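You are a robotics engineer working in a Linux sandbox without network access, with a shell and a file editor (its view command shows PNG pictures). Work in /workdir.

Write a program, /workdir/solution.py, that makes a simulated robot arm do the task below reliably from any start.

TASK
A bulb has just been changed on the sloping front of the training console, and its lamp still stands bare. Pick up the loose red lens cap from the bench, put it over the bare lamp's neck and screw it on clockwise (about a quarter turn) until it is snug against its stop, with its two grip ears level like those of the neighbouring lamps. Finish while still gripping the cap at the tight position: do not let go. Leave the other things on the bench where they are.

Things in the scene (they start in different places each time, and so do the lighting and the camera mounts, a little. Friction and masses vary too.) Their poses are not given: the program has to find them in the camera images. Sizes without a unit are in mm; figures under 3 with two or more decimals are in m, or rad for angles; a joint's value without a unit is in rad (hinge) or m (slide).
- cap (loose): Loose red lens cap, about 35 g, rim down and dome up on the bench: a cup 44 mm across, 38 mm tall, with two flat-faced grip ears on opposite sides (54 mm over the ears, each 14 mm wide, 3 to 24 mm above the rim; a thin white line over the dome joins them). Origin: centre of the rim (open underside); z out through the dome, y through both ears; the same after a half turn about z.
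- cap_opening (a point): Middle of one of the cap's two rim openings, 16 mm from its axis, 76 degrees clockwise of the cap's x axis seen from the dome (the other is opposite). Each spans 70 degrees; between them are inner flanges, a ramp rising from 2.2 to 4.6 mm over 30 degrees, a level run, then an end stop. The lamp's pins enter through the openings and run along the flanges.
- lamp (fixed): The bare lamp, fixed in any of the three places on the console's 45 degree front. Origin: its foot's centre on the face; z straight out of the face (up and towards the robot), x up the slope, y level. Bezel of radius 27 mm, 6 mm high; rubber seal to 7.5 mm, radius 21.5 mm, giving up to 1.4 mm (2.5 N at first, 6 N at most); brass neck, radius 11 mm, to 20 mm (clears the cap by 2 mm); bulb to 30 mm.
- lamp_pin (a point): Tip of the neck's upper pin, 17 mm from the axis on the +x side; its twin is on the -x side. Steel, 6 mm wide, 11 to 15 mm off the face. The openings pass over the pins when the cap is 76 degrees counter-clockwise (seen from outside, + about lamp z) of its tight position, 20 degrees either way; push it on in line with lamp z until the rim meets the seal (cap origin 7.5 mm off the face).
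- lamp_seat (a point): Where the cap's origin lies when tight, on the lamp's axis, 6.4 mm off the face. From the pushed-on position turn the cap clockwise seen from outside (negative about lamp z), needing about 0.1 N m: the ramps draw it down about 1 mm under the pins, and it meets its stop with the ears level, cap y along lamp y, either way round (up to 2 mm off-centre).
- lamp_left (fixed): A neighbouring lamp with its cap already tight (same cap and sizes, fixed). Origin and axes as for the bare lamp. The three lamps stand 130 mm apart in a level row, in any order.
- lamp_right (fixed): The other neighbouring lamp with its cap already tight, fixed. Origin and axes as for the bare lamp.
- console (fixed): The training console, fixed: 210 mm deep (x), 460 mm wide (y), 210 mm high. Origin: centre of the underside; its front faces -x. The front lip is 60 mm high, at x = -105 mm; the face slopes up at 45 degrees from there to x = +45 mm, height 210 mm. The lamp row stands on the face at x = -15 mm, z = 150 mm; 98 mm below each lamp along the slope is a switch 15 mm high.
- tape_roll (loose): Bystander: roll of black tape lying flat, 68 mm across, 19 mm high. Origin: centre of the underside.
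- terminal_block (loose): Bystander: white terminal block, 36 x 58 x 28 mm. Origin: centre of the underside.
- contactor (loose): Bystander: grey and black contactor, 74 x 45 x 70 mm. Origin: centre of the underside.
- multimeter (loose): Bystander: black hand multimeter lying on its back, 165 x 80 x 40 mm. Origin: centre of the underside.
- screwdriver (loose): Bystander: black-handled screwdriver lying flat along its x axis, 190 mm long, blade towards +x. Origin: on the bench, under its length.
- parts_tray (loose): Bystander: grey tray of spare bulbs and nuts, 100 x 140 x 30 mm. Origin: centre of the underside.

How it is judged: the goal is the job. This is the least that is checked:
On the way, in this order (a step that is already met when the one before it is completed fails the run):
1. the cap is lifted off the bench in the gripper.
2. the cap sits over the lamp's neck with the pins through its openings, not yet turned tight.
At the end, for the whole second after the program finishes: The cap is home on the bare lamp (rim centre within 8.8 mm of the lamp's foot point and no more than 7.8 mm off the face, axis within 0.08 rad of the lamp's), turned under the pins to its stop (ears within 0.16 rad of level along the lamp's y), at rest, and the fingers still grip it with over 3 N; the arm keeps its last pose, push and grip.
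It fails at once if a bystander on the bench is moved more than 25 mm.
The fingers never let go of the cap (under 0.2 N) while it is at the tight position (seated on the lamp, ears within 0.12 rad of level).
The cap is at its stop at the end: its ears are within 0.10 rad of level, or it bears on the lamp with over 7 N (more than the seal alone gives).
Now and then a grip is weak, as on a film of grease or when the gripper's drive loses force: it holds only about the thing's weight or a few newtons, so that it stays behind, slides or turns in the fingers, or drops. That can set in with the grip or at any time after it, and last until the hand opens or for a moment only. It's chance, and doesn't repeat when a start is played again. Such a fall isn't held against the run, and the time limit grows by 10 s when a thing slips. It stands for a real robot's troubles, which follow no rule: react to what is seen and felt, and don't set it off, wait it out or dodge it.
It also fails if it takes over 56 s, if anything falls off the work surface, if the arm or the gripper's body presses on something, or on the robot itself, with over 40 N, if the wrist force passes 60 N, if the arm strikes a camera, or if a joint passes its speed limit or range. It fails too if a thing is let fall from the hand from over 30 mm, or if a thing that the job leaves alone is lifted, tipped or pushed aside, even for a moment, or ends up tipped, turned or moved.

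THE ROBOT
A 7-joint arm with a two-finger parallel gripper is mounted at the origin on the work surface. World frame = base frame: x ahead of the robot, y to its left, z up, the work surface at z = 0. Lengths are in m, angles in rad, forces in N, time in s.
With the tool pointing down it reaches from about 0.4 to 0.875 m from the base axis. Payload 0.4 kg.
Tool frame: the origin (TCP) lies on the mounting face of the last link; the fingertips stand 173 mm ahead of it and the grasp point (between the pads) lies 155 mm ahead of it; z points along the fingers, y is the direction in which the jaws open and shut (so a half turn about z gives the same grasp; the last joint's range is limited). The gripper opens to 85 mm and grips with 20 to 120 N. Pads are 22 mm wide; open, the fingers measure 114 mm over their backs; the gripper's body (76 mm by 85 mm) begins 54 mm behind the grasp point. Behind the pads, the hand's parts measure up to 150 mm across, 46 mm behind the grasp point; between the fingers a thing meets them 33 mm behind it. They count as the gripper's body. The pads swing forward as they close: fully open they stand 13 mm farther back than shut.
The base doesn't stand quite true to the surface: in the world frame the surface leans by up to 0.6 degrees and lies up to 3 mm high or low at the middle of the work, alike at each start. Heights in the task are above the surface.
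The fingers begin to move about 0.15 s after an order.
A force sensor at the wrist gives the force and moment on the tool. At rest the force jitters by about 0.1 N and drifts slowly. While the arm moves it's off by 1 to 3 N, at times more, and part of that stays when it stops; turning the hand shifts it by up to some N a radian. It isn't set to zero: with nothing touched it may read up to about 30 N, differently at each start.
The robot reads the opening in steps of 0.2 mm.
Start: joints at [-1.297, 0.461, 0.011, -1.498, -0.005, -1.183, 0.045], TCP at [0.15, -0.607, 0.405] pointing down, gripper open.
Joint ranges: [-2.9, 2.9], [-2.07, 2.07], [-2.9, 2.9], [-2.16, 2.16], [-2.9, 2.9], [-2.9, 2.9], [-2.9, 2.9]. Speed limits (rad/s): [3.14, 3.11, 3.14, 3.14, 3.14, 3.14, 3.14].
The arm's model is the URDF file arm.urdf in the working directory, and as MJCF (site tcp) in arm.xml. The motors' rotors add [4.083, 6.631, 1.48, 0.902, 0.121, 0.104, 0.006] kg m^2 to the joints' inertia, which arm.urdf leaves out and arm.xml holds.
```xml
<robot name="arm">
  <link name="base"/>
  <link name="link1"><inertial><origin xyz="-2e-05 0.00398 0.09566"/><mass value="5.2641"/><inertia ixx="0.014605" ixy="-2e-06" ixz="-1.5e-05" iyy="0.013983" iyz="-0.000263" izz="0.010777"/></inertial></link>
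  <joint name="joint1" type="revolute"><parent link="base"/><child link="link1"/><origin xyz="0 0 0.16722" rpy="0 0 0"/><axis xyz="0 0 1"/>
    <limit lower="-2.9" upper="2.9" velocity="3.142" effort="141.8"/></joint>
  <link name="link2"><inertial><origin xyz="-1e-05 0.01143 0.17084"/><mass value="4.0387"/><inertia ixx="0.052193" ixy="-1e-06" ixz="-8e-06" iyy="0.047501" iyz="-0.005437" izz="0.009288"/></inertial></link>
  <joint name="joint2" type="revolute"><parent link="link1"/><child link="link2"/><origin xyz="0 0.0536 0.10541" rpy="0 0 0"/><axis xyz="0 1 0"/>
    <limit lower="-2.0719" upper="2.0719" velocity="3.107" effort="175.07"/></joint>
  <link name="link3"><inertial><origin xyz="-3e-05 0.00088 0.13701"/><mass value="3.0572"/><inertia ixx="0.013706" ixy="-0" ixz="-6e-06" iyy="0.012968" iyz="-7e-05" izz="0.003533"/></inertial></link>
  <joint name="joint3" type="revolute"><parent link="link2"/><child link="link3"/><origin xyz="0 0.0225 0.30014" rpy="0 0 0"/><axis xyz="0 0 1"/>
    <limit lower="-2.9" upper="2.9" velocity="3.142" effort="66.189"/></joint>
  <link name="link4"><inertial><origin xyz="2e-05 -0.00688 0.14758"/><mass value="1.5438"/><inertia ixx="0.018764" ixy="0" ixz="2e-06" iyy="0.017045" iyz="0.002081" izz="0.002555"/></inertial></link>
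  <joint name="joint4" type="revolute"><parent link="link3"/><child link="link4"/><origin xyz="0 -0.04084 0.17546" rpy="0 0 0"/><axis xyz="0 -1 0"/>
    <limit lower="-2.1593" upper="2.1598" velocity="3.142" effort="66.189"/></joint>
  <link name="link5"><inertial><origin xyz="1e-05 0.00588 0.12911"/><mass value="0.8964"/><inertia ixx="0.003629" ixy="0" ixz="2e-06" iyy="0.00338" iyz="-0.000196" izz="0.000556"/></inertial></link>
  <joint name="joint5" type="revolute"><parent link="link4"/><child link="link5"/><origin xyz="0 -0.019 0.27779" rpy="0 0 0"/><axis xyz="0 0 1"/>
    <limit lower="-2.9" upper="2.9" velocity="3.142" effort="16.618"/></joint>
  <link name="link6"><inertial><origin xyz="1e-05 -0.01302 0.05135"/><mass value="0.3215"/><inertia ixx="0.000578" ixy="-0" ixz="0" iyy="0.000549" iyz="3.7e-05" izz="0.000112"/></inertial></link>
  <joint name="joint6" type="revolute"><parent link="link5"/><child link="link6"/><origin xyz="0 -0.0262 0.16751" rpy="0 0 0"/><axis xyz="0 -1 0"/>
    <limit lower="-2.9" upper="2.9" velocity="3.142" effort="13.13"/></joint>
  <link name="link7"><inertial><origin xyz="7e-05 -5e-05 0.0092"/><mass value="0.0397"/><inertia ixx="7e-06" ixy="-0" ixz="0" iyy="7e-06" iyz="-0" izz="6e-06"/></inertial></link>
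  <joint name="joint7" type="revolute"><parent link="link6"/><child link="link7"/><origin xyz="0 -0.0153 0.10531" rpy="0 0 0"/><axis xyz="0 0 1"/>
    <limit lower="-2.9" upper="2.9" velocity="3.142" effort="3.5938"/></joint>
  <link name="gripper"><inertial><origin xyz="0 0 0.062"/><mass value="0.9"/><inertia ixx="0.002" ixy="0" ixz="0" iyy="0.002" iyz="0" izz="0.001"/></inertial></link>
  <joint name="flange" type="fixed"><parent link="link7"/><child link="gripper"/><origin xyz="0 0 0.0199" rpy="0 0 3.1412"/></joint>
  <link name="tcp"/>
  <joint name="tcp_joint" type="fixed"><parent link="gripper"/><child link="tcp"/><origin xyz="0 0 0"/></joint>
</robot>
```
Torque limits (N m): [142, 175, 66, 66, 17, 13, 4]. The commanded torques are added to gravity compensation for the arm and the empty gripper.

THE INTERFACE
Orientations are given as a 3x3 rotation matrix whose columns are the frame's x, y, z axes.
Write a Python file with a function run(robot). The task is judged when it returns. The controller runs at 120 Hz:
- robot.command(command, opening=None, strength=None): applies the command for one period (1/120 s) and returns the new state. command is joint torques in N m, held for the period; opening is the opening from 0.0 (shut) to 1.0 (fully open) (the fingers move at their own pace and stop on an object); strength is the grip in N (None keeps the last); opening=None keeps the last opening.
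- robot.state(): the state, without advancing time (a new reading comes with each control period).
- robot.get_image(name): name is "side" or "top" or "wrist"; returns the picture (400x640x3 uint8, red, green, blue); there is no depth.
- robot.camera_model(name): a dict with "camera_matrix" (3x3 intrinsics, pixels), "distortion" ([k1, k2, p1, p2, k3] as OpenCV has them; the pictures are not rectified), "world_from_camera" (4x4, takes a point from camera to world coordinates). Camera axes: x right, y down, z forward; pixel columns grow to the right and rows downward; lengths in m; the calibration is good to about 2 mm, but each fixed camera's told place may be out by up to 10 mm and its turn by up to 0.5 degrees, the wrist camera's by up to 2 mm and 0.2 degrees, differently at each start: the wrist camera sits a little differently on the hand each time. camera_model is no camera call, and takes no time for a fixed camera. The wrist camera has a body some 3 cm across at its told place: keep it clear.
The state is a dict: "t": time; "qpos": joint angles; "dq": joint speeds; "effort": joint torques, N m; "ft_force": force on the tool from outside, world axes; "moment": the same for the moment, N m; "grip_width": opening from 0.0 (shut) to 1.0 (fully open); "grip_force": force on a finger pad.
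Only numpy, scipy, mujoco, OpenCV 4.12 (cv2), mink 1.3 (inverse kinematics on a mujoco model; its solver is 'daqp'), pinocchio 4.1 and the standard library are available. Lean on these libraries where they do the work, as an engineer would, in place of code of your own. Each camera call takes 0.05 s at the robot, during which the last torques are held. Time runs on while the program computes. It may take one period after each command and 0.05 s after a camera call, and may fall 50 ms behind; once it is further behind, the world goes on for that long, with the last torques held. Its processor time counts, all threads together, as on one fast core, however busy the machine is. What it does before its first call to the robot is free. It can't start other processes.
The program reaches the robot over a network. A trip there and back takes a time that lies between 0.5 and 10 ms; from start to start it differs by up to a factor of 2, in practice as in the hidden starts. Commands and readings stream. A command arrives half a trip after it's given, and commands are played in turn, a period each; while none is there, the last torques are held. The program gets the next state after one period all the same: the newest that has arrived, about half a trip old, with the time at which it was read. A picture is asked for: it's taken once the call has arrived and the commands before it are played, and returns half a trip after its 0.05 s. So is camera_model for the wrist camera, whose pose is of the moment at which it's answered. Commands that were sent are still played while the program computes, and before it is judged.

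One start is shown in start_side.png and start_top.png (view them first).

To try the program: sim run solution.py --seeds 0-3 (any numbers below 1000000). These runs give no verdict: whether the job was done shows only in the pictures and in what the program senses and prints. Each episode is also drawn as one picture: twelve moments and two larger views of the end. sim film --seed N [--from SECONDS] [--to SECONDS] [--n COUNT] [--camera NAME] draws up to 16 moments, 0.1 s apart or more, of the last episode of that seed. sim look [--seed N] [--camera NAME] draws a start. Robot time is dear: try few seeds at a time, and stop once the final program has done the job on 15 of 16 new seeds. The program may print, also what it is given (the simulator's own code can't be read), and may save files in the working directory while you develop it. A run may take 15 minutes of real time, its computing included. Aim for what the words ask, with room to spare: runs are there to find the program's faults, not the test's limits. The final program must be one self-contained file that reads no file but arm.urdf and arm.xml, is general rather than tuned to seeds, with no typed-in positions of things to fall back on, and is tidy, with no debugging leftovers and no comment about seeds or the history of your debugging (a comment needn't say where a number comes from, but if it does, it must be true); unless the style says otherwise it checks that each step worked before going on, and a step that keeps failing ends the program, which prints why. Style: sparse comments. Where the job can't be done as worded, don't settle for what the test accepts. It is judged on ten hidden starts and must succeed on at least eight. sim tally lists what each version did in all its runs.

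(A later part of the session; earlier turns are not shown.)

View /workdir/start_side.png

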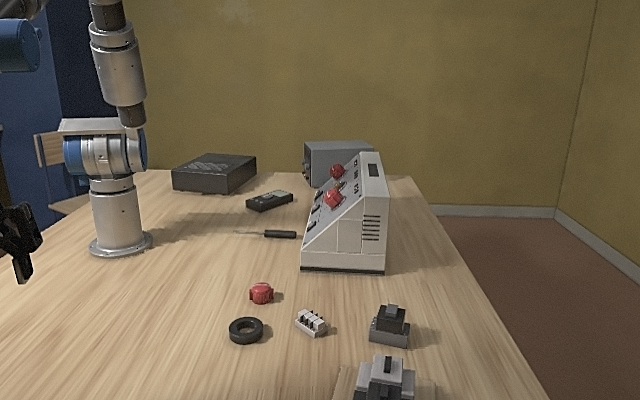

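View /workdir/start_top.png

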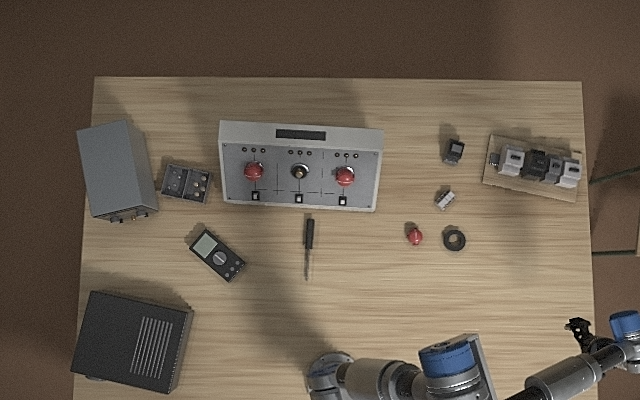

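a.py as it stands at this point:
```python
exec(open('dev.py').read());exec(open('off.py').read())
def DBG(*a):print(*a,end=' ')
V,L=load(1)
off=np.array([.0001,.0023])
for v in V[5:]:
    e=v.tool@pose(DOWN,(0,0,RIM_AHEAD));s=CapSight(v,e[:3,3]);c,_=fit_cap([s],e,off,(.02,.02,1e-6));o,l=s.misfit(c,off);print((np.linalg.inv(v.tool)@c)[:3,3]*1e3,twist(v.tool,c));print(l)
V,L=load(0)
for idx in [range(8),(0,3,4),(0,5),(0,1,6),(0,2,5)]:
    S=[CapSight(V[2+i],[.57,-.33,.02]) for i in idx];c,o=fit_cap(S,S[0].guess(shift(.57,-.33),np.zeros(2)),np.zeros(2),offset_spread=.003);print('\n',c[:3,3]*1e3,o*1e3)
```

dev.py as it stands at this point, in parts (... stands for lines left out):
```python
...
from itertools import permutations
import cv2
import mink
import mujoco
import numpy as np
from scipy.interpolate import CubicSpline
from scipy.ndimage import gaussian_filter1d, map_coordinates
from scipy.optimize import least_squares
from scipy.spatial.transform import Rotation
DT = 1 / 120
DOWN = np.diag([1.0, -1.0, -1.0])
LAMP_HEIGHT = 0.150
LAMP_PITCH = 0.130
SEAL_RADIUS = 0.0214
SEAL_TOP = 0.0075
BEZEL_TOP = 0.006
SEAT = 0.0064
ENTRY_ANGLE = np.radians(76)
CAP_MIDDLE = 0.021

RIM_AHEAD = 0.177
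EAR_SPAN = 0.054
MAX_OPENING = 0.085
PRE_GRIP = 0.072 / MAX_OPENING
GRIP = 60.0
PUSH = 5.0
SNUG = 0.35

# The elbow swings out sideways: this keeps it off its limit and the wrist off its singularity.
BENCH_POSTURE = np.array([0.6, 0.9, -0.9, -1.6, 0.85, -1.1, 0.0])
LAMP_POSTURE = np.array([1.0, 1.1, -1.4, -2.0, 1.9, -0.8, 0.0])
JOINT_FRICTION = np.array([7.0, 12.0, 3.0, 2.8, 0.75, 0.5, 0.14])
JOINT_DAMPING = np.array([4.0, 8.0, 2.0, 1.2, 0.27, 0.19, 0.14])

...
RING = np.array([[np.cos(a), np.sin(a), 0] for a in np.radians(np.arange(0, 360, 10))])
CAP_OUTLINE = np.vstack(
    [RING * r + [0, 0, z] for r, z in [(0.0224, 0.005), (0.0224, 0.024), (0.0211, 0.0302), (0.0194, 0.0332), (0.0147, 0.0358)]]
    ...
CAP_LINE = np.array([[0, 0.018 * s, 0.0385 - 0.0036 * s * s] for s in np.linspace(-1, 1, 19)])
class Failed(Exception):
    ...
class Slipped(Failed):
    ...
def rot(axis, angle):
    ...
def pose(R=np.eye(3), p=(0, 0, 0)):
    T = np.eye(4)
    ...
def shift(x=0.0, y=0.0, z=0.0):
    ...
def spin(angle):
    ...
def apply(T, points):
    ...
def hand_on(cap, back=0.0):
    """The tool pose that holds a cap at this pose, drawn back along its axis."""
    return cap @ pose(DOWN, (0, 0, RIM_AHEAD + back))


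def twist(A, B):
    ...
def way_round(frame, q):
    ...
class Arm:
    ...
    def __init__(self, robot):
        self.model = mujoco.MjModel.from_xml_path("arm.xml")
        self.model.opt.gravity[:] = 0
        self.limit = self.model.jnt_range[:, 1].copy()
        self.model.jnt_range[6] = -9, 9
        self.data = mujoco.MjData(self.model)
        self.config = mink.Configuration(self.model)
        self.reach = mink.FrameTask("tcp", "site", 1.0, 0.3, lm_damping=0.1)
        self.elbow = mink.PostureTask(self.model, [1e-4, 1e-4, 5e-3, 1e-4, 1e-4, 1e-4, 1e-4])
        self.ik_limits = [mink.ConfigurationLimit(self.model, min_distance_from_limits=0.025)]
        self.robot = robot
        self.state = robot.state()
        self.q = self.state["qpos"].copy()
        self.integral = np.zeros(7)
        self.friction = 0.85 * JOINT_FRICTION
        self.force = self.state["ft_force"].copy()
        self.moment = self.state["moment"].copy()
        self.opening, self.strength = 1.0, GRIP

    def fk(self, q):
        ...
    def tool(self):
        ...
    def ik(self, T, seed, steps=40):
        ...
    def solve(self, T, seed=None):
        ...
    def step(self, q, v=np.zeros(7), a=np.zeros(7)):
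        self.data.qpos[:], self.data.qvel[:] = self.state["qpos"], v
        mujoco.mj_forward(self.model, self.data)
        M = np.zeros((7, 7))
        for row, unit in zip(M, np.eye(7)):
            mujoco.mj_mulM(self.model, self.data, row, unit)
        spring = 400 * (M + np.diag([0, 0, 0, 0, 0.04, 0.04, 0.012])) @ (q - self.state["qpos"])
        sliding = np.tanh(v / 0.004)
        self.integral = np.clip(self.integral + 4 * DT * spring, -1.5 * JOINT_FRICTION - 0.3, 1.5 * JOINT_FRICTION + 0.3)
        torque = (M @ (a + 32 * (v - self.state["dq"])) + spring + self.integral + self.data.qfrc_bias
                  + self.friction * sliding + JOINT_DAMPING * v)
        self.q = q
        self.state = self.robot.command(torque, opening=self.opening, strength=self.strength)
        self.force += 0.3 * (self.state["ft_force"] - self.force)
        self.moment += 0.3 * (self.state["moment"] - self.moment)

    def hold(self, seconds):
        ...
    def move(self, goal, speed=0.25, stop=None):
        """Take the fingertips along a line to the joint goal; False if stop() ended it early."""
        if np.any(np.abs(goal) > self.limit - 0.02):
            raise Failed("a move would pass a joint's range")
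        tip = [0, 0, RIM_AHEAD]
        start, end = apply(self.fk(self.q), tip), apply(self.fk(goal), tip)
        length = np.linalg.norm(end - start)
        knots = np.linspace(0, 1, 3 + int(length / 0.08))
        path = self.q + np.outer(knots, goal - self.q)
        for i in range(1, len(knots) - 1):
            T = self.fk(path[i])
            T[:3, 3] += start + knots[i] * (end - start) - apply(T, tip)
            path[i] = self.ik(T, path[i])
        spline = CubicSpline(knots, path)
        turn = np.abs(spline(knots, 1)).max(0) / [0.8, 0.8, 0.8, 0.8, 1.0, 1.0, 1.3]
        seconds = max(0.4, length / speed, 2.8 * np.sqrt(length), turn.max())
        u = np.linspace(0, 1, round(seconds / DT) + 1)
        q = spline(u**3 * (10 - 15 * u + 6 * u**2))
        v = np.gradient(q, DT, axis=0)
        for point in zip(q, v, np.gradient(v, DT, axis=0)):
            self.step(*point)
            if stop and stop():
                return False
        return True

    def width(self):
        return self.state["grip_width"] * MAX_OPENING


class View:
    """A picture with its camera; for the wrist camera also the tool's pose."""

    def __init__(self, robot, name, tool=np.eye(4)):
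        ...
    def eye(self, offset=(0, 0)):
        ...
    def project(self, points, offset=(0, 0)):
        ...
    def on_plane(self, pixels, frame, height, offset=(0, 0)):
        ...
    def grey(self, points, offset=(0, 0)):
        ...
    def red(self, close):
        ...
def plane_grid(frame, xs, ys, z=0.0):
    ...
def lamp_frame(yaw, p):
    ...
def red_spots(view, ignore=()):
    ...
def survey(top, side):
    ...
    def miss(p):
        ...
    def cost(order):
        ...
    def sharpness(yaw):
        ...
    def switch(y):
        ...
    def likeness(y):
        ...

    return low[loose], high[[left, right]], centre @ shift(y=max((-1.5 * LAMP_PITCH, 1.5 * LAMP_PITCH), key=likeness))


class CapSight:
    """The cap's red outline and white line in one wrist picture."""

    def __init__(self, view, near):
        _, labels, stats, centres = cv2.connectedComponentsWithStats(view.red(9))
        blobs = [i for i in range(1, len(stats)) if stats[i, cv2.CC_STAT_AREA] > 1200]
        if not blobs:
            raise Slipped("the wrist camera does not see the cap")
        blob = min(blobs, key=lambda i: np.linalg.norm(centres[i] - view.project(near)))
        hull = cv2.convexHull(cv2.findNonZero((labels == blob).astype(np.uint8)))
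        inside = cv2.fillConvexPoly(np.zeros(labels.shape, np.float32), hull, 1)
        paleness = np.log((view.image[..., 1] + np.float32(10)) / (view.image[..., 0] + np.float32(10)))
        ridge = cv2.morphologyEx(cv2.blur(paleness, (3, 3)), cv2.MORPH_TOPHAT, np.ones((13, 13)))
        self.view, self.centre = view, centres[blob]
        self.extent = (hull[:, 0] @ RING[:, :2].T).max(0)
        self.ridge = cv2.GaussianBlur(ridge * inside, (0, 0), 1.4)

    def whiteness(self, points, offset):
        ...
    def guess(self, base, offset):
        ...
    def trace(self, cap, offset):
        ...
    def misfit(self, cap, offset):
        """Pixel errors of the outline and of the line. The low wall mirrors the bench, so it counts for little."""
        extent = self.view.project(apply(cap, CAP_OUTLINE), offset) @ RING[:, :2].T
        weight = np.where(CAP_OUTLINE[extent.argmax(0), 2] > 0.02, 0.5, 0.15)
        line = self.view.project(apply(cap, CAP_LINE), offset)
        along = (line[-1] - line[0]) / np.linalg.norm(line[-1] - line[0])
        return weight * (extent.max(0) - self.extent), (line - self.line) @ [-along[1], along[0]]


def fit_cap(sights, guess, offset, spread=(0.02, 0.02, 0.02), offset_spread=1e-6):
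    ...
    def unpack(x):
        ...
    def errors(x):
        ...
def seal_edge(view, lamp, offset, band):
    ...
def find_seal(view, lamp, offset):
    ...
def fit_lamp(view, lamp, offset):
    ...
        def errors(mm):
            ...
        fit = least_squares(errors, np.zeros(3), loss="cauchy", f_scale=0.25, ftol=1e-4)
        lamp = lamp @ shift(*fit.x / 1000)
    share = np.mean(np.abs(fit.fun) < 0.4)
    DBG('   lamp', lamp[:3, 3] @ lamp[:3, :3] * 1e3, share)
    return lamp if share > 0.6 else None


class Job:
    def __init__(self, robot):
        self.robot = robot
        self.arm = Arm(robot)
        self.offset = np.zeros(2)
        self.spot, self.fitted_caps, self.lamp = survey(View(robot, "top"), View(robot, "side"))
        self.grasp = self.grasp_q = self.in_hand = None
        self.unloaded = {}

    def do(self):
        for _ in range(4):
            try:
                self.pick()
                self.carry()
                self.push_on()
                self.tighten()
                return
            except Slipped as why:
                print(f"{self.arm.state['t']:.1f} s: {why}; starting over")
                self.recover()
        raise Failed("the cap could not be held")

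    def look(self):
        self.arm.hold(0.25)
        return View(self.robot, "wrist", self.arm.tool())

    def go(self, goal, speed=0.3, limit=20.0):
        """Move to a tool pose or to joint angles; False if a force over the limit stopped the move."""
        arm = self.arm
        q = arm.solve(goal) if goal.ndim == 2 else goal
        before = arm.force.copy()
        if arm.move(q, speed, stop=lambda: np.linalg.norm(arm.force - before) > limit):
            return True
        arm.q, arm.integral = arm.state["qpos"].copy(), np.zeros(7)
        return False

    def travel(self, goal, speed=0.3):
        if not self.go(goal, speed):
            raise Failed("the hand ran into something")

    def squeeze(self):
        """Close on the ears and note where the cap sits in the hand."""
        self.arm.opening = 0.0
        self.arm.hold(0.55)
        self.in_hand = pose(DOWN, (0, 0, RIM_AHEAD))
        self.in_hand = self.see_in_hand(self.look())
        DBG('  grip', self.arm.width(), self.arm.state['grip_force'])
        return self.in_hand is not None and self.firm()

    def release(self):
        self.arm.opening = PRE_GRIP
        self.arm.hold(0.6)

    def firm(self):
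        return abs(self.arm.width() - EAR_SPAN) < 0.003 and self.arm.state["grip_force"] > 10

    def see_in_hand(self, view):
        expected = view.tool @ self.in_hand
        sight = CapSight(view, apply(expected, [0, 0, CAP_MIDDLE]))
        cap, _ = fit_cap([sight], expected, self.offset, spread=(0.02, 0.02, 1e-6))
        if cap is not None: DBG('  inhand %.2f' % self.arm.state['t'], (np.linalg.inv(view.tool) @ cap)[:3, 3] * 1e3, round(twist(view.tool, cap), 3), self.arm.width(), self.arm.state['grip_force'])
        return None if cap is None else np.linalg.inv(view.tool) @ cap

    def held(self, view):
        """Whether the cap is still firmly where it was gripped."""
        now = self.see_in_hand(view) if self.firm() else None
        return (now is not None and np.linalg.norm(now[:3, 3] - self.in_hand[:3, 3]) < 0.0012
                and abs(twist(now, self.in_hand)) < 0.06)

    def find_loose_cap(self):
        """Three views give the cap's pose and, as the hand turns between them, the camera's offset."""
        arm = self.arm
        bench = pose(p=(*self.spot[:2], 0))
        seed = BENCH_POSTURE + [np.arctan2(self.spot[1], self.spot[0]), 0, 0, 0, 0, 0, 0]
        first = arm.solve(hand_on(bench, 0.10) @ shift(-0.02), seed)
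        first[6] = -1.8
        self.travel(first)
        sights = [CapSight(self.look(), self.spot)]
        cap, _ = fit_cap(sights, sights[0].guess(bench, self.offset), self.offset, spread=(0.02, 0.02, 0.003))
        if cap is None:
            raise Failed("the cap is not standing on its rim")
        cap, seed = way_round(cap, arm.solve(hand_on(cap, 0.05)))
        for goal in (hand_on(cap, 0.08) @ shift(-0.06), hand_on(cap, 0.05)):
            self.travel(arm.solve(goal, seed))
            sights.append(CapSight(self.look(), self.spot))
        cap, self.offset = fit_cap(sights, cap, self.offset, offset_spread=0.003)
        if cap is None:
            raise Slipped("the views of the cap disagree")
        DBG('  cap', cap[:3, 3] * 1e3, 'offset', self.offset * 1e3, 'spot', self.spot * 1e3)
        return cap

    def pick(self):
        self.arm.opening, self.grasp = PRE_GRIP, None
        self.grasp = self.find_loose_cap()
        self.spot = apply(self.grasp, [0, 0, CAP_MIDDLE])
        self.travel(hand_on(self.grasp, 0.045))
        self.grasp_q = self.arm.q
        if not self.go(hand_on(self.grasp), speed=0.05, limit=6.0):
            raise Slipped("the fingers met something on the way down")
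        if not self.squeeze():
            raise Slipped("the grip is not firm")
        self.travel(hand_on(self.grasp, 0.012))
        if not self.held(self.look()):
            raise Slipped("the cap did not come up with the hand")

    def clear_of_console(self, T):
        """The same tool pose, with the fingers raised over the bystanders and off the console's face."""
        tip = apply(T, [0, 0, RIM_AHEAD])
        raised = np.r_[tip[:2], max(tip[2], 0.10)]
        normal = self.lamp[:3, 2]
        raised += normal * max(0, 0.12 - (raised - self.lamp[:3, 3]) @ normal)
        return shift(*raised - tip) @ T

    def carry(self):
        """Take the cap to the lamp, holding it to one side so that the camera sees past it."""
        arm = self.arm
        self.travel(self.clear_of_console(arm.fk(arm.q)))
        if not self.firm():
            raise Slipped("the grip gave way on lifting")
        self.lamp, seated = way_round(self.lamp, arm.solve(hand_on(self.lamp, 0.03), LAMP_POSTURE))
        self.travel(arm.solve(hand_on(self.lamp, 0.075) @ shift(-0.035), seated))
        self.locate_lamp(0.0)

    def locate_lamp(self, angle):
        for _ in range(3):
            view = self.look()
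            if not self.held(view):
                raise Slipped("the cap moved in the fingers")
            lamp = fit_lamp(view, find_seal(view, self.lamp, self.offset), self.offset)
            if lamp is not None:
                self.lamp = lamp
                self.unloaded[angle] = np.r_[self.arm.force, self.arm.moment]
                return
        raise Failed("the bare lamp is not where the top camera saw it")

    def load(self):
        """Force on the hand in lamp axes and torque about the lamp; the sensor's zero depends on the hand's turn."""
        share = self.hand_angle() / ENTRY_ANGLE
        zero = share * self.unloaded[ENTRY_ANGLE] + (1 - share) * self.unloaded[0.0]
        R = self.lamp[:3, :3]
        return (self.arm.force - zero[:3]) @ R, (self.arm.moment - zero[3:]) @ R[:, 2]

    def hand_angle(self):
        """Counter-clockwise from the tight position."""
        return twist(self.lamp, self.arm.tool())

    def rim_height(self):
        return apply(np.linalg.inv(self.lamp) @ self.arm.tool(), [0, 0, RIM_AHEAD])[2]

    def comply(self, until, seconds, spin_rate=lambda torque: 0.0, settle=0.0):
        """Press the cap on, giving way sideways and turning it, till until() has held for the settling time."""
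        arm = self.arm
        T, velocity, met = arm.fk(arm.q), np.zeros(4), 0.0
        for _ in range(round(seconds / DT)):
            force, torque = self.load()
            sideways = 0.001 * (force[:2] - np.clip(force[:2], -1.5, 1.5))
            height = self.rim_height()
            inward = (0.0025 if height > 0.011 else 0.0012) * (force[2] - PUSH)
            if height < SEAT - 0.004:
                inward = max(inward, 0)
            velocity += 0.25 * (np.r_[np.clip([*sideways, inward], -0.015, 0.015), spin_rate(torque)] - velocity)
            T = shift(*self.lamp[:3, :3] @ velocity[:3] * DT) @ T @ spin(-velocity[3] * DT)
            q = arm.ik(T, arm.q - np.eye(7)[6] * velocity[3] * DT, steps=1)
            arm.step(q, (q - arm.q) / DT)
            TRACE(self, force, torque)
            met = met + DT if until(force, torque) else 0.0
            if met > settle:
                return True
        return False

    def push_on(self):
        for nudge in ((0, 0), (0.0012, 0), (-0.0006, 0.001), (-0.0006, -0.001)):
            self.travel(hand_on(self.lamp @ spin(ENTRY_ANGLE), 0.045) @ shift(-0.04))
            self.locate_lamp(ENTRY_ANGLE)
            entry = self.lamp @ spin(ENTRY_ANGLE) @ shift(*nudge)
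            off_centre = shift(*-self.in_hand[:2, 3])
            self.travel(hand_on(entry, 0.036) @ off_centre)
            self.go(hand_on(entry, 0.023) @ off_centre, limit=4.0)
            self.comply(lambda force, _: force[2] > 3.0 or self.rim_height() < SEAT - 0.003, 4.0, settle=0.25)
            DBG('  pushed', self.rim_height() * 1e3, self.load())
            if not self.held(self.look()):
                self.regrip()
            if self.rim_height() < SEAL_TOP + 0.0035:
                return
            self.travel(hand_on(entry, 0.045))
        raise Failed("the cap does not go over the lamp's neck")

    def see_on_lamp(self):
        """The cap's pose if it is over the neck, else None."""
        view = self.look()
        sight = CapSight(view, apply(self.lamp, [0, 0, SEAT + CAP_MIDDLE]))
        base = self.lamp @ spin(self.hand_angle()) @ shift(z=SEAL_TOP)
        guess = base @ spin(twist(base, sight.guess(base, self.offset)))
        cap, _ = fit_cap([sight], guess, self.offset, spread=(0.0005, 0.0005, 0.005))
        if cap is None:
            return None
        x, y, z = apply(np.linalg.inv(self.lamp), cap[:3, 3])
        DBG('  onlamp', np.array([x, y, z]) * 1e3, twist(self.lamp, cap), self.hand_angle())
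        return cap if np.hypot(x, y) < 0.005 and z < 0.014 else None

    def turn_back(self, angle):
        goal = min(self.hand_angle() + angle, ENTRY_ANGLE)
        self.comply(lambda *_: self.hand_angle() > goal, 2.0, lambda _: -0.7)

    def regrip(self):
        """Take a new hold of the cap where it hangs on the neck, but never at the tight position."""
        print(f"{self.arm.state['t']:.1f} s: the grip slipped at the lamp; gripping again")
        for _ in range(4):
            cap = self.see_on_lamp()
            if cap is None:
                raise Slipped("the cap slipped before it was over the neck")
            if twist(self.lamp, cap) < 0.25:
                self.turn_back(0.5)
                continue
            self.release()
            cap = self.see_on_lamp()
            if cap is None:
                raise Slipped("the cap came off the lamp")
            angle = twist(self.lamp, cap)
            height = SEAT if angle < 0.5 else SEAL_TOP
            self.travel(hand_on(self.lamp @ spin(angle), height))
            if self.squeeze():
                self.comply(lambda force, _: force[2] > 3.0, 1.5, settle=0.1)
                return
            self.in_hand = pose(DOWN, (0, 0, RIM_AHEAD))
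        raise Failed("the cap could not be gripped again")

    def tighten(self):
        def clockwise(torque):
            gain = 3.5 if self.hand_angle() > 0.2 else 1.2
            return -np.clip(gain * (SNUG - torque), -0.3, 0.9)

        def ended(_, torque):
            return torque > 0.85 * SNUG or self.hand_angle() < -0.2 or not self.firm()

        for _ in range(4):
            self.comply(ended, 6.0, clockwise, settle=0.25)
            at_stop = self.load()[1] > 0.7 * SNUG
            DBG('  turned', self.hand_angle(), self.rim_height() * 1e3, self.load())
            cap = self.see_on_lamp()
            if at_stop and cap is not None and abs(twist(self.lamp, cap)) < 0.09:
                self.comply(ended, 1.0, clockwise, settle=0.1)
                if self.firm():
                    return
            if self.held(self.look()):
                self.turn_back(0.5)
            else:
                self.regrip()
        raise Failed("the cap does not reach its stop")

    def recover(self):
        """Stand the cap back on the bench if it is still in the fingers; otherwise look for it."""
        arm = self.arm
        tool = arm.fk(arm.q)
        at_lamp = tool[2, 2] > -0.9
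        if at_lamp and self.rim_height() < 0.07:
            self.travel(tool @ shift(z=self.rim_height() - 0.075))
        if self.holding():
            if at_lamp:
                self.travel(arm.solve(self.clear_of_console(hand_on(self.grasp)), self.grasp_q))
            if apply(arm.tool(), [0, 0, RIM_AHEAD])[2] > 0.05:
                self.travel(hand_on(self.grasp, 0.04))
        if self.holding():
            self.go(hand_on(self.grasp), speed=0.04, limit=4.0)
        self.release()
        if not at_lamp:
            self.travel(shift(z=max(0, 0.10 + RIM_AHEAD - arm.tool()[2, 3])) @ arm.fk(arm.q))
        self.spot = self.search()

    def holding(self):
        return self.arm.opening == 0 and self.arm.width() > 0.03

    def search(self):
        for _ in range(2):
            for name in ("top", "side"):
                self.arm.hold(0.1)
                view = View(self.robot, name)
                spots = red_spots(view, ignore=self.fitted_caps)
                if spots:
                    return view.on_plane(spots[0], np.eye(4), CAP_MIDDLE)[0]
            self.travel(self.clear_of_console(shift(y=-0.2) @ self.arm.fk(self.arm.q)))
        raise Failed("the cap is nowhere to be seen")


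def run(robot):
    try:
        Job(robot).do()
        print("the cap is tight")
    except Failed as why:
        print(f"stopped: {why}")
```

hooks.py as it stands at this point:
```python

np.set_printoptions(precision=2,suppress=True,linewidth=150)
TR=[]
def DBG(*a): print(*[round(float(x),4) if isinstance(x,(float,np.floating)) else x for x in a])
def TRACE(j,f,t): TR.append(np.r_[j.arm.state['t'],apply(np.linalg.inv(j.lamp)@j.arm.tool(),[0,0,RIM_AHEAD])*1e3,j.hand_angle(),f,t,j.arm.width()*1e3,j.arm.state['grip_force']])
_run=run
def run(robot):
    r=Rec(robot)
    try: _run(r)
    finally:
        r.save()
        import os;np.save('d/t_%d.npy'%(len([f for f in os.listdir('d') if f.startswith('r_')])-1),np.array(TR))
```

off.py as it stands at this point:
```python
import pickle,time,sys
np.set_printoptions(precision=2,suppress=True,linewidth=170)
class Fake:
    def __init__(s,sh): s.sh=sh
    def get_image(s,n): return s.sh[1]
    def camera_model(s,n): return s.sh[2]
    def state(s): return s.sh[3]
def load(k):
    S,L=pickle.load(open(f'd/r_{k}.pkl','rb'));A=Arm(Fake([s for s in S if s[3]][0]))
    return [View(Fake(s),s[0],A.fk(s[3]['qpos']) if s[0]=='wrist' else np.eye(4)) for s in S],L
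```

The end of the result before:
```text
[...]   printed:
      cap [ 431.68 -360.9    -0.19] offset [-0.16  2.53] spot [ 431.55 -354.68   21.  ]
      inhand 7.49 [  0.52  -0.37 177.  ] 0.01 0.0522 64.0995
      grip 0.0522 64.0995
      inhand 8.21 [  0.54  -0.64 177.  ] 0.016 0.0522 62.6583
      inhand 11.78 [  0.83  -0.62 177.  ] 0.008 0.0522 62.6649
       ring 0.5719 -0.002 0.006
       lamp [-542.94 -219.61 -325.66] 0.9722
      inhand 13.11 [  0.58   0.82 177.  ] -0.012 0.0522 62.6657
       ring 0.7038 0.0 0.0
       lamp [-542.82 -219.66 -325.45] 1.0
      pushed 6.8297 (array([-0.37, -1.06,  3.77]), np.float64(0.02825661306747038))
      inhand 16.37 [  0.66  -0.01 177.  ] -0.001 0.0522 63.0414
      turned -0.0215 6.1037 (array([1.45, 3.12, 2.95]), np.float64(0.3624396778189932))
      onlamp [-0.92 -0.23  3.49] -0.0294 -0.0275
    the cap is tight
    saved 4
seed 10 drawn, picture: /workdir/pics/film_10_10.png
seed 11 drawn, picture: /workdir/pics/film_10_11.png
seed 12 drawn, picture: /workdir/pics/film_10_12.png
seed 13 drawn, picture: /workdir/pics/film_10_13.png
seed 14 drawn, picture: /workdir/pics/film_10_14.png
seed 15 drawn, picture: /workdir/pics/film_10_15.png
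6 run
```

```bash
cd /workdir; cat > a.py <<'E'
exec(open('dev.py').read());exec(open('off.py').read())
I=[]
for k,ids in [(5,(5,7,8)),(6,(5,6,7)),(7,(5,-4,-3))]:
    V,L=load(k);row=[]
    for i in ids:
        v=V[i];im=cv2.resize(v.image[200:370,280:480,::-1],None,fx=3,fy=3);m=cv2.resize(v.red(9)[200:370,280:480],None,fx=3,fy=3)
        cv2.drawContours(im,cv2.findContours(m,cv2.RETR_LIST,cv2.CHAIN_APPROX_NONE)[0],-1,(0,255,0));row.append(im)
    I.append(np.hstack(row))
cv2.imwrite('m.png',np.vstack(I))
print(L[(L[:,0]>7.8)&(L[:,0]<9.3)][::8][:,[0,35,36,37]])
E
python a.py
```

View /workdir/m.png

```text
[[ 7.81  0.85  0.    0.  ]
 [ 7.88  0.82  0.    0.  ]
 [ 7.94  0.71  0.    0.  ]
 [ 8.01  0.62 62.52  0.  ]
 [ 8.07  0.62 63.28  0.  ]
 [ 8.14  0.62 63.28  0.  ]
 [ 8.21  0.61 63.85  0.  ]
 [ 8.28  0.63 21.72  0.  ]
 [ 8.34  0.63  3.31  0.  ]
 [ 8.41  0.63  2.21  0.  ]
 [ 8.47  0.63  2.15  0.  ]
 [ 8.6   0.63  2.13  0.  ]
 [ 8.67  0.63  2.13  0.  ]
 [ 8.73  0.63  2.13  0.  ]
 [ 8.8   0.63  2.13  0.  ]
 [ 8.87  0.63  2.13  0.  ]
 [ 8.93  0.63  2.13  0.  ]
 [ 9.    0.63  2.13  0.85]
 [ 9.07  0.63  2.13  0.85]
 [ 9.13  0.64  0.    0.85]
 [ 9.2   0.76  0.    0.85]
 [ 9.27  0.84  0.    0.85]]
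```

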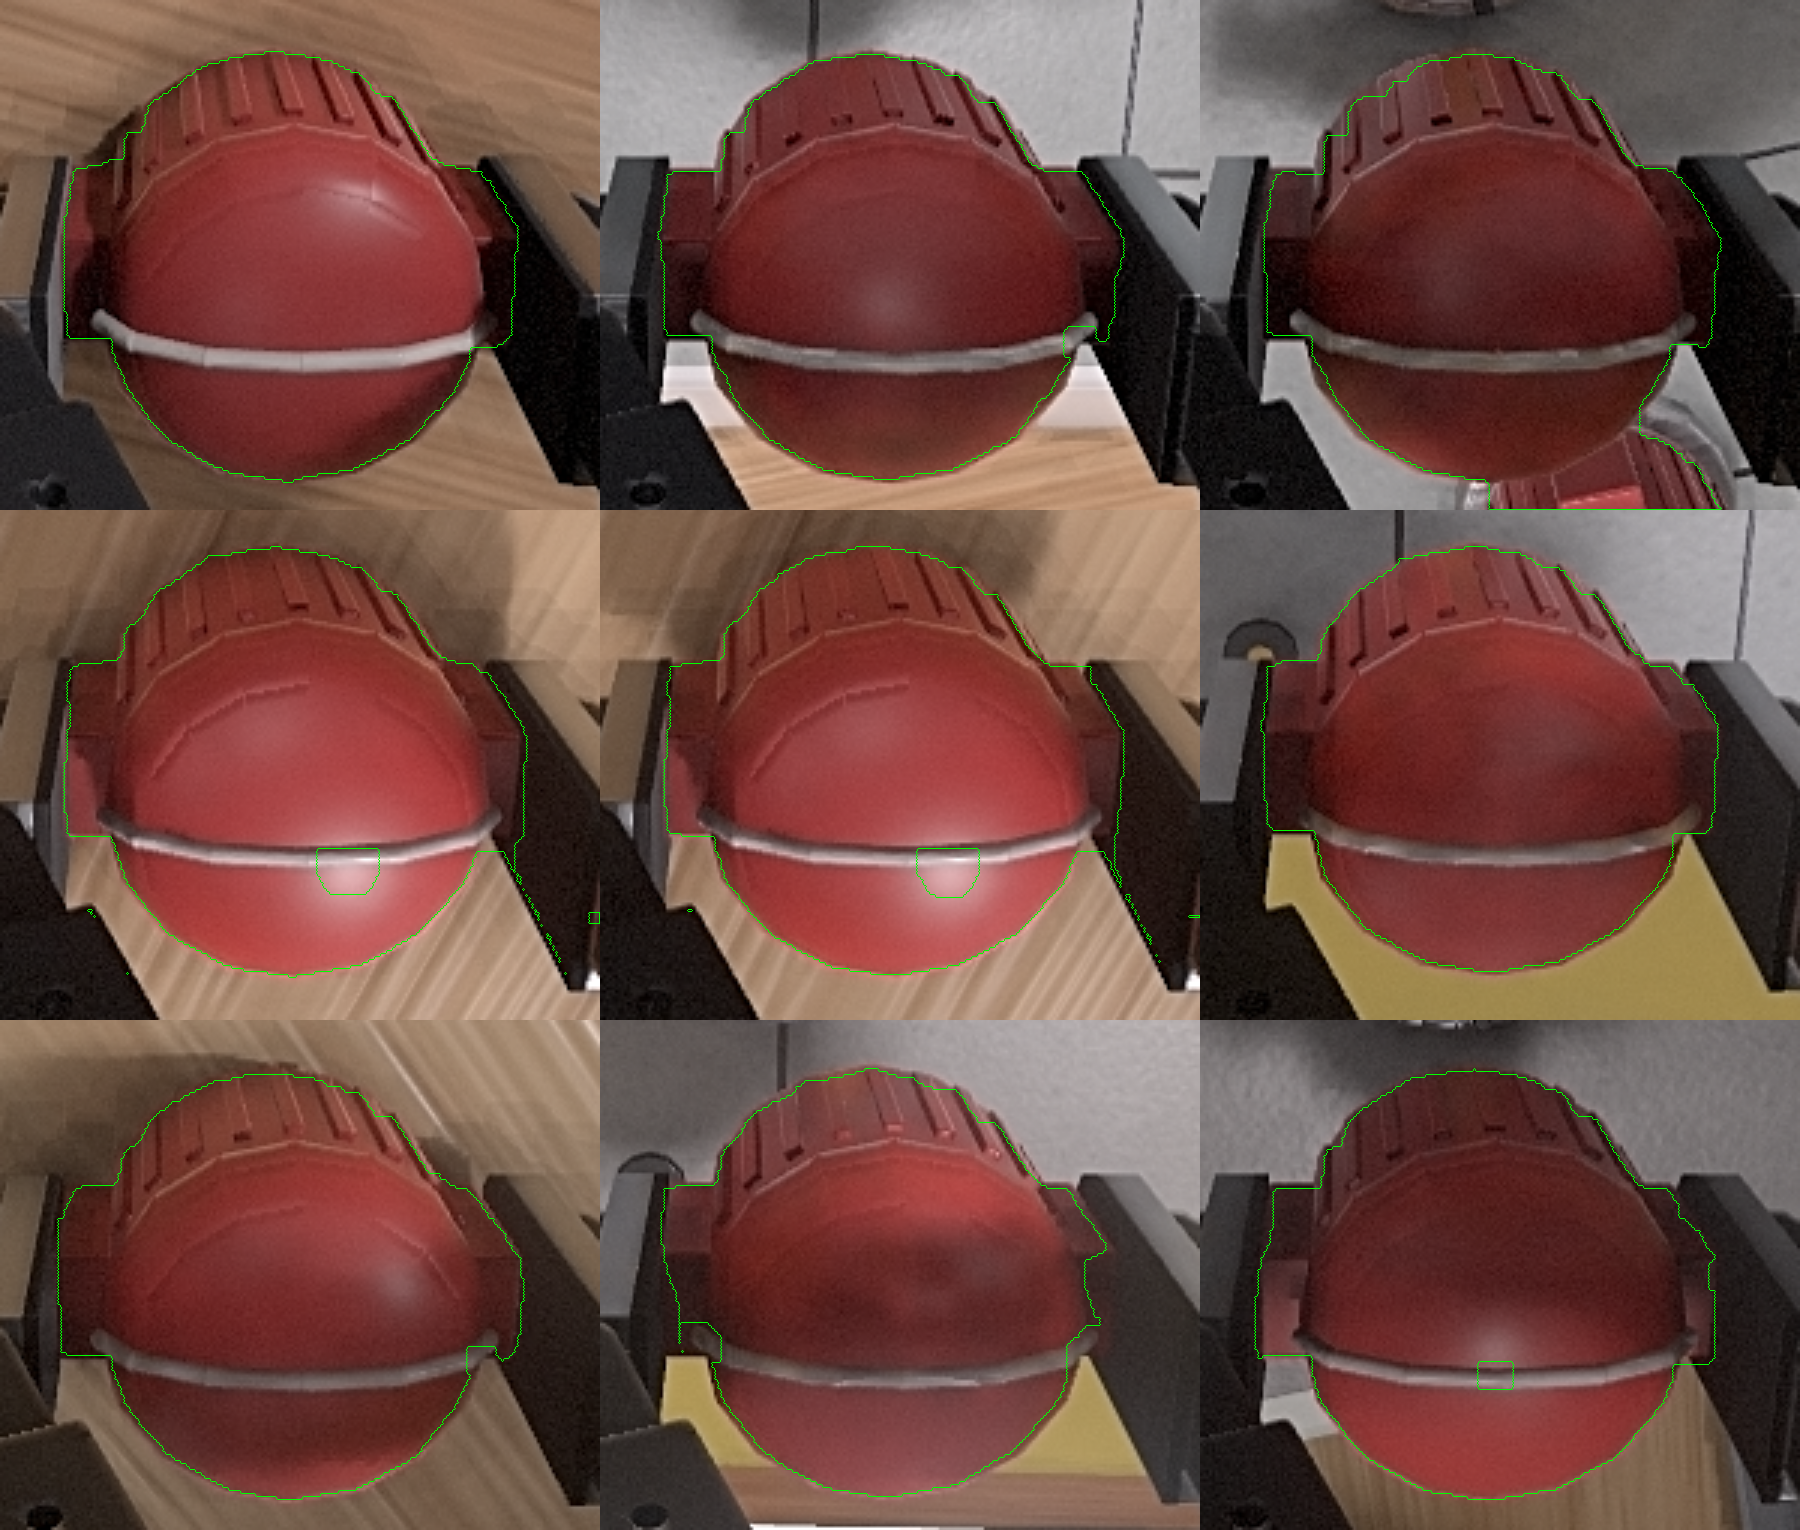

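```bash
cd /workdir; python - <<'E'
s=open('dev.py').read()
def R(a,b):
    global s
    assert s.count(a)==1,(s.count(a),a); s=s.replace(a,b)
R("def __init__(self, view, near):\n        _, labels, stats, centres = cv2.connectedComponentsWithStats(view.red(9))",
  "def __init__(self, view, near, use_outline=True):\n        mask = cv2.morphologyEx(view.red(13), cv2.MORPH_OPEN, np.ones((3, 3), np.uint8))\n        _, labels, stats, centres = cv2.connectedComponentsWithStats(mask)")
R("self.view, self.centre = view, centres[blob]","self.view, self.centre, self.use_outline = view, centres[blob], use_outline")
R("> 0.02, 0.5, 0.15)","> 0.02, 0.5, 0.15) * self.use_outline")
R("GRIP = 60.0\n","GRIP = 60.0\nHARDEST_GRIP = 120.0\nWEAK_GRIP = 10.0\n")
R("""        self.q = q
        self.state""","""        if self.gripping and self.state["grip_force"] < WEAK_GRIP:
            self.strength = HARDEST_GRIP
        self.q = q
        self.state""")
R("self.opening, self.strength = 1.0, GRIP","self.opening, self.strength, self.gripping = PRE_GRIP, GRIP, False")
R('''    def width(self):
        return self.state["grip_width"] * MAX_OPENING
''','''    def close(self):
        self.opening = 0.0
        self.hold(0.55)
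        self.gripping = True

    def open(self):
        self.opening, self.strength, self.gripping = PRE_GRIP, GRIP, False
        self.hold(0.5)

    def width(self):
        return self.state["grip_width"] * MAX_OPENING
''')
a=s.index("class Job:");b=s.index("def run(robot)")
s=s[:a]+'''class Job:
    def __init__(self, robot):
        self.robot = robot
        self.arm = Arm(robot)
        self.spot, self.fitted_caps, self.lamp = survey(View(robot, "top"), View(robot, "side"))
        self.offset = np.zeros(2)
        self.cap = self.bench_q = self.in_hand = None
        self.unloaded = {}

    def do(self):
        for _ in range(4):
            try:
                self.pick()
                self.carry()
                self.push_on()
                self.tighten()
                return
            except Slipped as why:
                self.say(f"{why}; picking it up again")
                self.recover()
        raise Failed("the cap could not be held")

    def say(self, text):
        print(f"{self.arm.state['t']:.1f} s: {text}")

    def look(self):
        self.arm.hold(0.25)
        return View(self.robot, "wrist", self.arm.tool())

    def go(self, goal, speed=0.3, limit=20.0):
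        """Move to a tool pose or to joint angles; False if a force over the limit stopped the move."""
        arm = self.arm
        q = arm.solve(goal) if goal.ndim == 2 else goal
        before = arm.force.copy()
        if arm.move(q, speed, stop=lambda: np.linalg.norm(arm.force - before) > limit):
            return True
        arm.q, arm.integral = arm.state["qpos"].copy(), np.zeros(7)
        return False

    def travel(self, goal):
        if not self.go(goal):
            raise Failed("the hand ran into something")

    def clear_of_console(self, T):
        """The same tool pose, with the fingers raised over the bystanders and off the console's face."""
        tip = apply(T, RIM)
        raised = np.r_[tip[:2], max(tip[2], 0.10)]
        normal = self.lamp[:3, 2]
        raised += normal * max(0, 0.12 - (raised - self.lamp[:3, 3]) @ normal)
        return shift(*raised - tip) @ T

    # The grip

    def firm(self):
        return abs(self.arm.width() - EAR_SPAN) < 0.004 and self.arm.state["grip_force"] > WEAK_GRIP

    def holding(self):
        return self.arm.gripping and self.arm.width() > 0.03

    def see_in_hand(self, view):
        """The white line's shift and turn in the hand; a slide or tilt of the cap shows as a shift."""
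        expected = view.tool @ pose(DOWN, RIM)
        sight = CapSight(view, apply(expected, [0, 0, CAP_MIDDLE]), use_outline=False)
        cap, _ = fit_cap([sight], expected, self.offset, spread=(0.02, 1e-6, 1e-6))
        if cap is None:
            return np.full(2, np.nan)
        DBG('  inhand %.2f' % self.arm.state['t'], 1e3 * apply(np.linalg.inv(expected), cap[:3, 3])[0], twist(expected, cap), self.arm.width(), self.arm.state['grip_force'])
        return np.array([apply(np.linalg.inv(expected), cap[:3, 3])[0], twist(expected, cap)])

    def unmoved(self, view):
        return self.holding() and np.all(np.abs(self.see_in_hand(view) - self.in_hand) < [0.001, 0.06])

    def squeeze(self, slack):
        """Close on the ears and note how the cap sits; True for a firm grip no further off than the slack."""
        self.arm.close()
        self.in_hand = self.see_in_hand(self.look())
        return self.firm() and abs(self.in_hand[0]) < slack

    # On the bench

    def find_cap(self):
        """Three views give the cap's pose and, as the hand turns between them, the camera's offset."""
        arm = self.arm
        bench = shift(*self.spot[:2])
        seed = BENCH_POSTURE + np.eye(7)[0] * np.arctan2(self.spot[1], self.spot[0])
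        first = arm.solve(hand_on(bench, 0.10) @ shift(-0.02), seed)
        first[6] = -1.8
        self.travel(first)
        sights = [CapSight(self.look(), self.spot)]
        cap, _ = fit_cap(sights, sights[0].guess(bench, self.offset), self.offset, spread=(0.02, 0.02, 0.003))
        if cap is None:
            raise Slipped("the cap is not seen standing on its rim")
        cap, seed = way_round(cap, arm.solve(hand_on(cap, 0.05)))
        for goal in (hand_on(cap, 0.08) @ shift(-0.05), hand_on(cap, 0.05)):
            self.travel(arm.solve(goal, seed))
            sights.append(CapSight(self.look(), cap[:3, 3]))
        cap, self.offset = fit_cap(sights, cap, self.offset, offset_spread=0.003)
        if cap is None:
            raise Slipped("the views of the cap disagree")
        DBG('  cap', cap[:3, 3] * 1e3, 'offset', self.offset * 1e3, 'spot', self.spot * 1e3)
        return cap

    def find_cap_again(self):
        """The cap's pose if it stands about where it was picked, else None."""
        try:
            sight = CapSight(self.look(), self.cap[:3, 3])
        except Slipped:
            return None
        cap, _ = fit_cap([sight], sight.guess(self.cap, self.offset), self.offset, spread=(0.02, 0.02, 1e-6))
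        if cap is None or np.linalg.norm(cap[:3, 3] - self.cap[:3, 3]) > 0.03:
            return None
        DBG('  again', cap[:3, 3] * 1e3, twist(self.cap, cap))
        return cap if abs(twist(self.cap, cap)) < 0.3 else None

    def search(self):
        """A dropped cap's rough place on the bench, from the fixed cameras."""
        lamps = np.vstack([self.fitted_caps, apply(self.lamp, [0, 0, SEAT + CAP_MIDDLE])])
        ahead = self.lamp[:3, 2] * [-np.sqrt(2), -np.sqrt(2), 0]
        for step in (-0.25, 0.0):
            for name in ("top", "side"):
                self.arm.hold(0.1)
                view = View(self.robot, name)
                for spot in red_spots(view, ignore=lamps):
                    place = view.on_plane(spot, np.eye(4), CAP_MIDDLE)[0]
                    from_row = place - lamps.mean(0)
                    on_console = from_row @ ahead > -0.07 and abs(from_row @ self.lamp[:3, 1]) < 0.23
                    if not on_console and np.hypot(*place[:2]) < 0.85:
                        return place
            if step:
                self.travel(self.clear_of_console(shift(y=step) @ self.arm.fk(self.arm.q)))
        raise Failed("the cap is not to be seen on the bench")

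    def pick(self):
        if self.cap is None:
            self.cap = self.find_cap()
        self.travel(hand_on(self.cap, 0.045))
        self.bench_q = self.arm.q
        if not self.go(hand_on(self.cap), speed=0.05, limit=6.0):
            raise Slipped("the fingers met something on the way down to the cap")
        if not self.squeeze(slack=0.002):
            raise Slipped("the cap is not gripped well")
        self.travel(hand_on(self.cap, 0.012))
        if not (self.unmoved(self.look()) and self.firm()):
            raise Slipped("the cap did not come up firmly")

    def recover(self):
        """Stand the cap back on the bench if it is still in the fingers, and find it again."""
        arm = self.arm
        at_lamp = arm.tool()[2, 2] > -0.9
        if at_lamp and self.rim_height() < 0.07:
            self.travel(arm.fk(arm.q) @ shift(z=self.rim_height() - 0.075))
        if at_lamp and self.holding():
            self.travel(arm.solve(self.clear_of_console(hand_on(self.cap)), self.bench_q))
            at_lamp = False
        if self.holding() and apply(arm.tool(), RIM)[2] > 0.06:
            self.travel(hand_on(self.cap, 0.04))
        if self.holding():
            self.go(hand_on(self.cap), speed=0.04, limit=4.0)
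        arm.open()
        if self.cap is not None and not at_lamp:
            self.travel(hand_on(self.cap, 0.05))
            self.cap = self.find_cap_again()
            if self.cap is not None:
                return
        if not at_lamp:
            self.travel(self.clear_of_console(arm.fk(arm.q)))
        self.cap, self.spot = None, self.search()

    # At the lamp

    def carry(self):
        """Take the cap to the lamp, holding it to one side so that the camera sees past it."""
        arm = self.arm
        self.travel(self.clear_of_console(arm.fk(arm.q)))
        if not self.firm():
            raise Slipped("the grip on the cap gave way")
        self.lamp, seed = way_round(self.lamp, arm.solve(hand_on(self.lamp, 0.03), LAMP_POSTURE))
        self.travel(arm.solve(hand_on(self.lamp, 0.075) @ shift(-0.035), seed))
        self.locate_lamp(0.0)

    def locate_lamp(self, angle):
        """Measure the lamp, and the force sensor's zero with the hand at this angle."""
        for _ in range(3):
            view = self.look()
            if not self.unmoved(view):
                raise Slipped("the cap moved or fell on the way")
            lamp = fit_lamp(view, find_seal(view, self.lamp, self.offset), self.offset)
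            if lamp is not None:
                self.lamp = lamp
                self.unloaded[angle] = np.r_[self.arm.force, self.arm.moment]
                return
        raise Failed("the wrist camera does not find the bare lamp")

    def load(self):
        """Force on the hand in the lamp's axes, and torque about the lamp."""
        share = self.hand_angle() / ENTRY_ANGLE
        zero = share * self.unloaded[ENTRY_ANGLE] + (1 - share) * self.unloaded[0.0]
        R = self.lamp[:3, :3]
        return (self.arm.force - zero[:3]) @ R, (self.arm.moment - zero[3:]) @ R[:, 2]

    def hand_angle(self):
        """Counter-clockwise from the tight position."""
        return twist(self.lamp, self.arm.tool())

    def rim_height(self):
        return apply(np.linalg.inv(self.lamp) @ self.arm.tool(), RIM)[2]

    def comply(self, until, seconds, spin_rate=lambda torque: 0.0, settle=0.0):
        """Press the cap on, giving way sideways and turning it, till until() has held for the settling time."""
        arm = self.arm
        T, velocity, met = arm.fk(arm.q), np.zeros(4), 0.0
        for _ in range(round(seconds / DT)):
            force, torque = self.load()
            sideways = 0.001 * (force[:2] - np.clip(force[:2], -1.5, 1.5))
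            height = self.rim_height()
            outward = (0.0025 if height > 0.011 else 0.0012) * (force[2] - PUSH)
            if height < SEAT - 0.004:
                outward = max(outward, 0)
            velocity += 0.25 * (np.r_[np.clip([*sideways, outward], -0.015, 0.015), spin_rate(torque)] - velocity)
            T = shift(*self.lamp[:3, :3] @ velocity[:3] * DT) @ T @ spin(-velocity[3] * DT)
            q = arm.ik(T, arm.q - np.eye(7)[6] * velocity[3] * DT, steps=1)
            arm.step(q, (q - arm.q) / DT)
            TRACE(self, force, torque)
            met = met + DT if until(force, torque) else 0.0
            if met > settle:
                return

    def press(self):
        self.comply(lambda force, _: force[2] > 3.0 or self.rim_height() < SEAT - 0.003, 4.0, settle=0.25)
        DBG('  pushed', self.rim_height() * 1e3, *self.load())

    def push_on(self):
        for nudge in ((0, 0), (0.0012, 0), (-0.0006, 0.001), (-0.0006, -0.001)):
            self.travel(hand_on(self.lamp @ spin(ENTRY_ANGLE), 0.045) @ shift(-0.04))
            self.locate_lamp(ENTRY_ANGLE)
            entry = self.lamp @ spin(ENTRY_ANGLE) @ shift(*nudge)
            self.travel(hand_on(entry, 0.036))
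            self.go(hand_on(entry, 0.023), limit=4.0)
            self.press()
            if not (self.unmoved(self.look()) and self.firm()):
                self.regrip()
            if self.rim_height() < SEAL_TOP + 0.0035:
                return
            self.say("the cap stopped short of the seal")
            self.travel(hand_on(entry, 0.045))
        raise Failed("the cap does not go over the lamp's neck")

    def angle_on_lamp(self, view):
        """The cap's angle from the tight position, whether or not it has kept with the hand."""
        sight = CapSight(view, apply(self.lamp, [0, 0, SEAT + CAP_MIDDLE]))
        base = self.lamp @ spin(ENTRY_ANGLE / 2) @ shift(z=SEAL_TOP)
        guess = base @ spin(twist(base, sight.guess(base, self.offset)))
        cap, _ = fit_cap([sight], guess, self.offset, spread=(0.0005, 0.0005, 0.005))
        if cap is not None:
            x, y, z = apply(np.linalg.inv(self.lamp), cap[:3, 3])
            DBG('  onlamp', np.array([x, y, z]) * 1e3, twist(self.lamp, cap), self.hand_angle())
            if np.hypot(x, y) < 0.006 and z < 0.012:
                return twist(self.lamp, cap)
        raise Slipped("the cap is not over the lamp's neck")

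    def turn_back(self):
        goal = min(self.hand_angle() + 0.5, ENTRY_ANGLE)
        self.comply(lambda *_: self.hand_angle() > goal, 2.0, lambda _: 0.7)

    def regrip(self):
        """Take a new hold of the cap where it hangs on the neck, but never at the tight position."""
        self.say("the grip slipped at the lamp; gripping again")
        for _ in range(5):
            if self.angle_on_lamp(self.look()) < 0.25:
                self.turn_back()
                continue
            self.arm.open()
            angle = self.angle_on_lamp(self.look())
            self.travel(hand_on(self.lamp @ spin(angle), SEAL_TOP))
            if self.squeeze(slack=0.005):
                return self.press()
        raise Failed("the cap could not be gripped again")

    def tighten(self):
        def clockwise(torque):
            gain = 3.5 if self.hand_angle() > 0.2 else 1.2
            return -np.clip(gain * (SNUG - torque), -0.3, 0.9)

        def ended(_, torque):
            return torque > 0.85 * SNUG or self.hand_angle() < -0.2 or not self.firm()

        for _ in range(4):
            self.comply(ended, 6.0, clockwise, settle=0.25)
            at_stop = self.load()[1] > 0.7 * SNUG
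            DBG('  turned', self.hand_angle(), self.rim_height() * 1e3, *self.load())
            view = self.look()
            unmoved = self.unmoved(view)
            angle = self.hand_angle() if unmoved else self.angle_on_lamp(view)
            if at_stop and abs(angle) < 0.09 and self.firm():
                self.comply(ended, 1.0, clockwise, settle=0.1)
                if self.firm():
                    return
            if unmoved and self.firm():
                self.say("the cap is not at its stop; turning again")
                self.turn_back()
            else:
                self.regrip()
        raise Failed("the cap does not reach its stop")


'''+s[b:]
R("RIM_AHEAD = 0.177\n","RIM = np.array([0, 0, 0.177])  # of the held cap, in the tool frame\n")
R("pose(DOWN, (0, 0, RIM_AHEAD + back))","shift(z=back) @ pose(DOWN, RIM)")
R("""        tip = [0, 0, RIM_AHEAD]
        start, end = apply(self.fk(self.q), tip), apply(self.fk(goal), tip)""","""        start, end = apply(self.fk(self.q), RIM), apply(self.fk(goal), RIM)""")
R("- apply(T, tip)","- apply(T, RIM)")
open('dev.py','w').write(s)
h=open('hooks.py').read().replace('[0,0,RIM_AHEAD]','RIM');open('hooks.py','w').write(h)
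E
cat > a.py <<'E'
exec(open('dev.py').read());exec(open('off.py').read())
def DBG(*a):pass
for k in range(1,8):
    V,L=load(k);J=Job.__new__(Job);J.offset=np.zeros(2);J.arm=Arm.__new__(Arm);J.arm.state=dict(t=0,grip_width=0,grip_force=0)
    S=pickle.load(open(f'd/r_{k}.pkl','rb'))[0]
    print(k,np.array([J.see_in_hand(v)*1e3 for v,s in zip(V,S) if s[0]=='wrist' and s[3]['grip_width']<.7]).T)
    F=np.linalg.norm(L[:,29:32]-L[0,29:32],axis=1);print('peak',L[F.argmax(),0],F.max(),F[-600:].max())
E
python a.py
```

```text
1 [[ 0.92  0.95  1.15  0.77  0.84  1.23]
 [50.65 51.05 44.49 44.6  45.06 43.08]]
peak 5.9917 17.638319893667486 10.444366663373517
2 [[-0.86 -0.86 -0.91 -0.86 -1.   -1.05]
 [23.81 25.12 30.28 30.11 25.67 34.23]]
peak 7.8833 17.80055598412161 8.526247652616929
3 [[ 1.58  1.69  1.55  1.32  1.31  1.54]
 [13.09 14.39 18.27 14.78 12.13 19.94]]
peak 8.525 21.499940263003737 7.817210205081775
4 [[ 0.62  0.65  1.02  0.84  0.87  1.1 ]
 [32.25 31.37 48.01 40.58 44.51 46.88]]
peak 7.0167 21.097509564543635 7.8437996364722435
5 [[-0.85 -0.75 -0.95 -0.9  -0.92 -0.85 -1.04 -0.95 -0.74]
 [ 1.17  2.09  2.37  2.72 -0.83  0.59  1.08  2.16  1.52]]
peak 54.7917 20.062877472615366 20.062877472615366
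6 [[ 0.67  0.72  0.99  0.68  0.69  0.99  0.73  0.72  0.99  0.73  0.74]
 [-7.47 -7.19  0.28 -6.74 -8.62 -0.27 -9.8  -8.14  0.28 -7.34 -7.27]]
peak 7.0083 18.144097216083342 17.17914136241268
7 [[-0.8  -0.6  -0.57 -0.54 -0.61 -0.68 -0.53]
 [ 3.9   5.37  5.82  5.1   6.42  5.3   3.58]]
peak 18.7417 19.76963602612467 5.363226661118067
```

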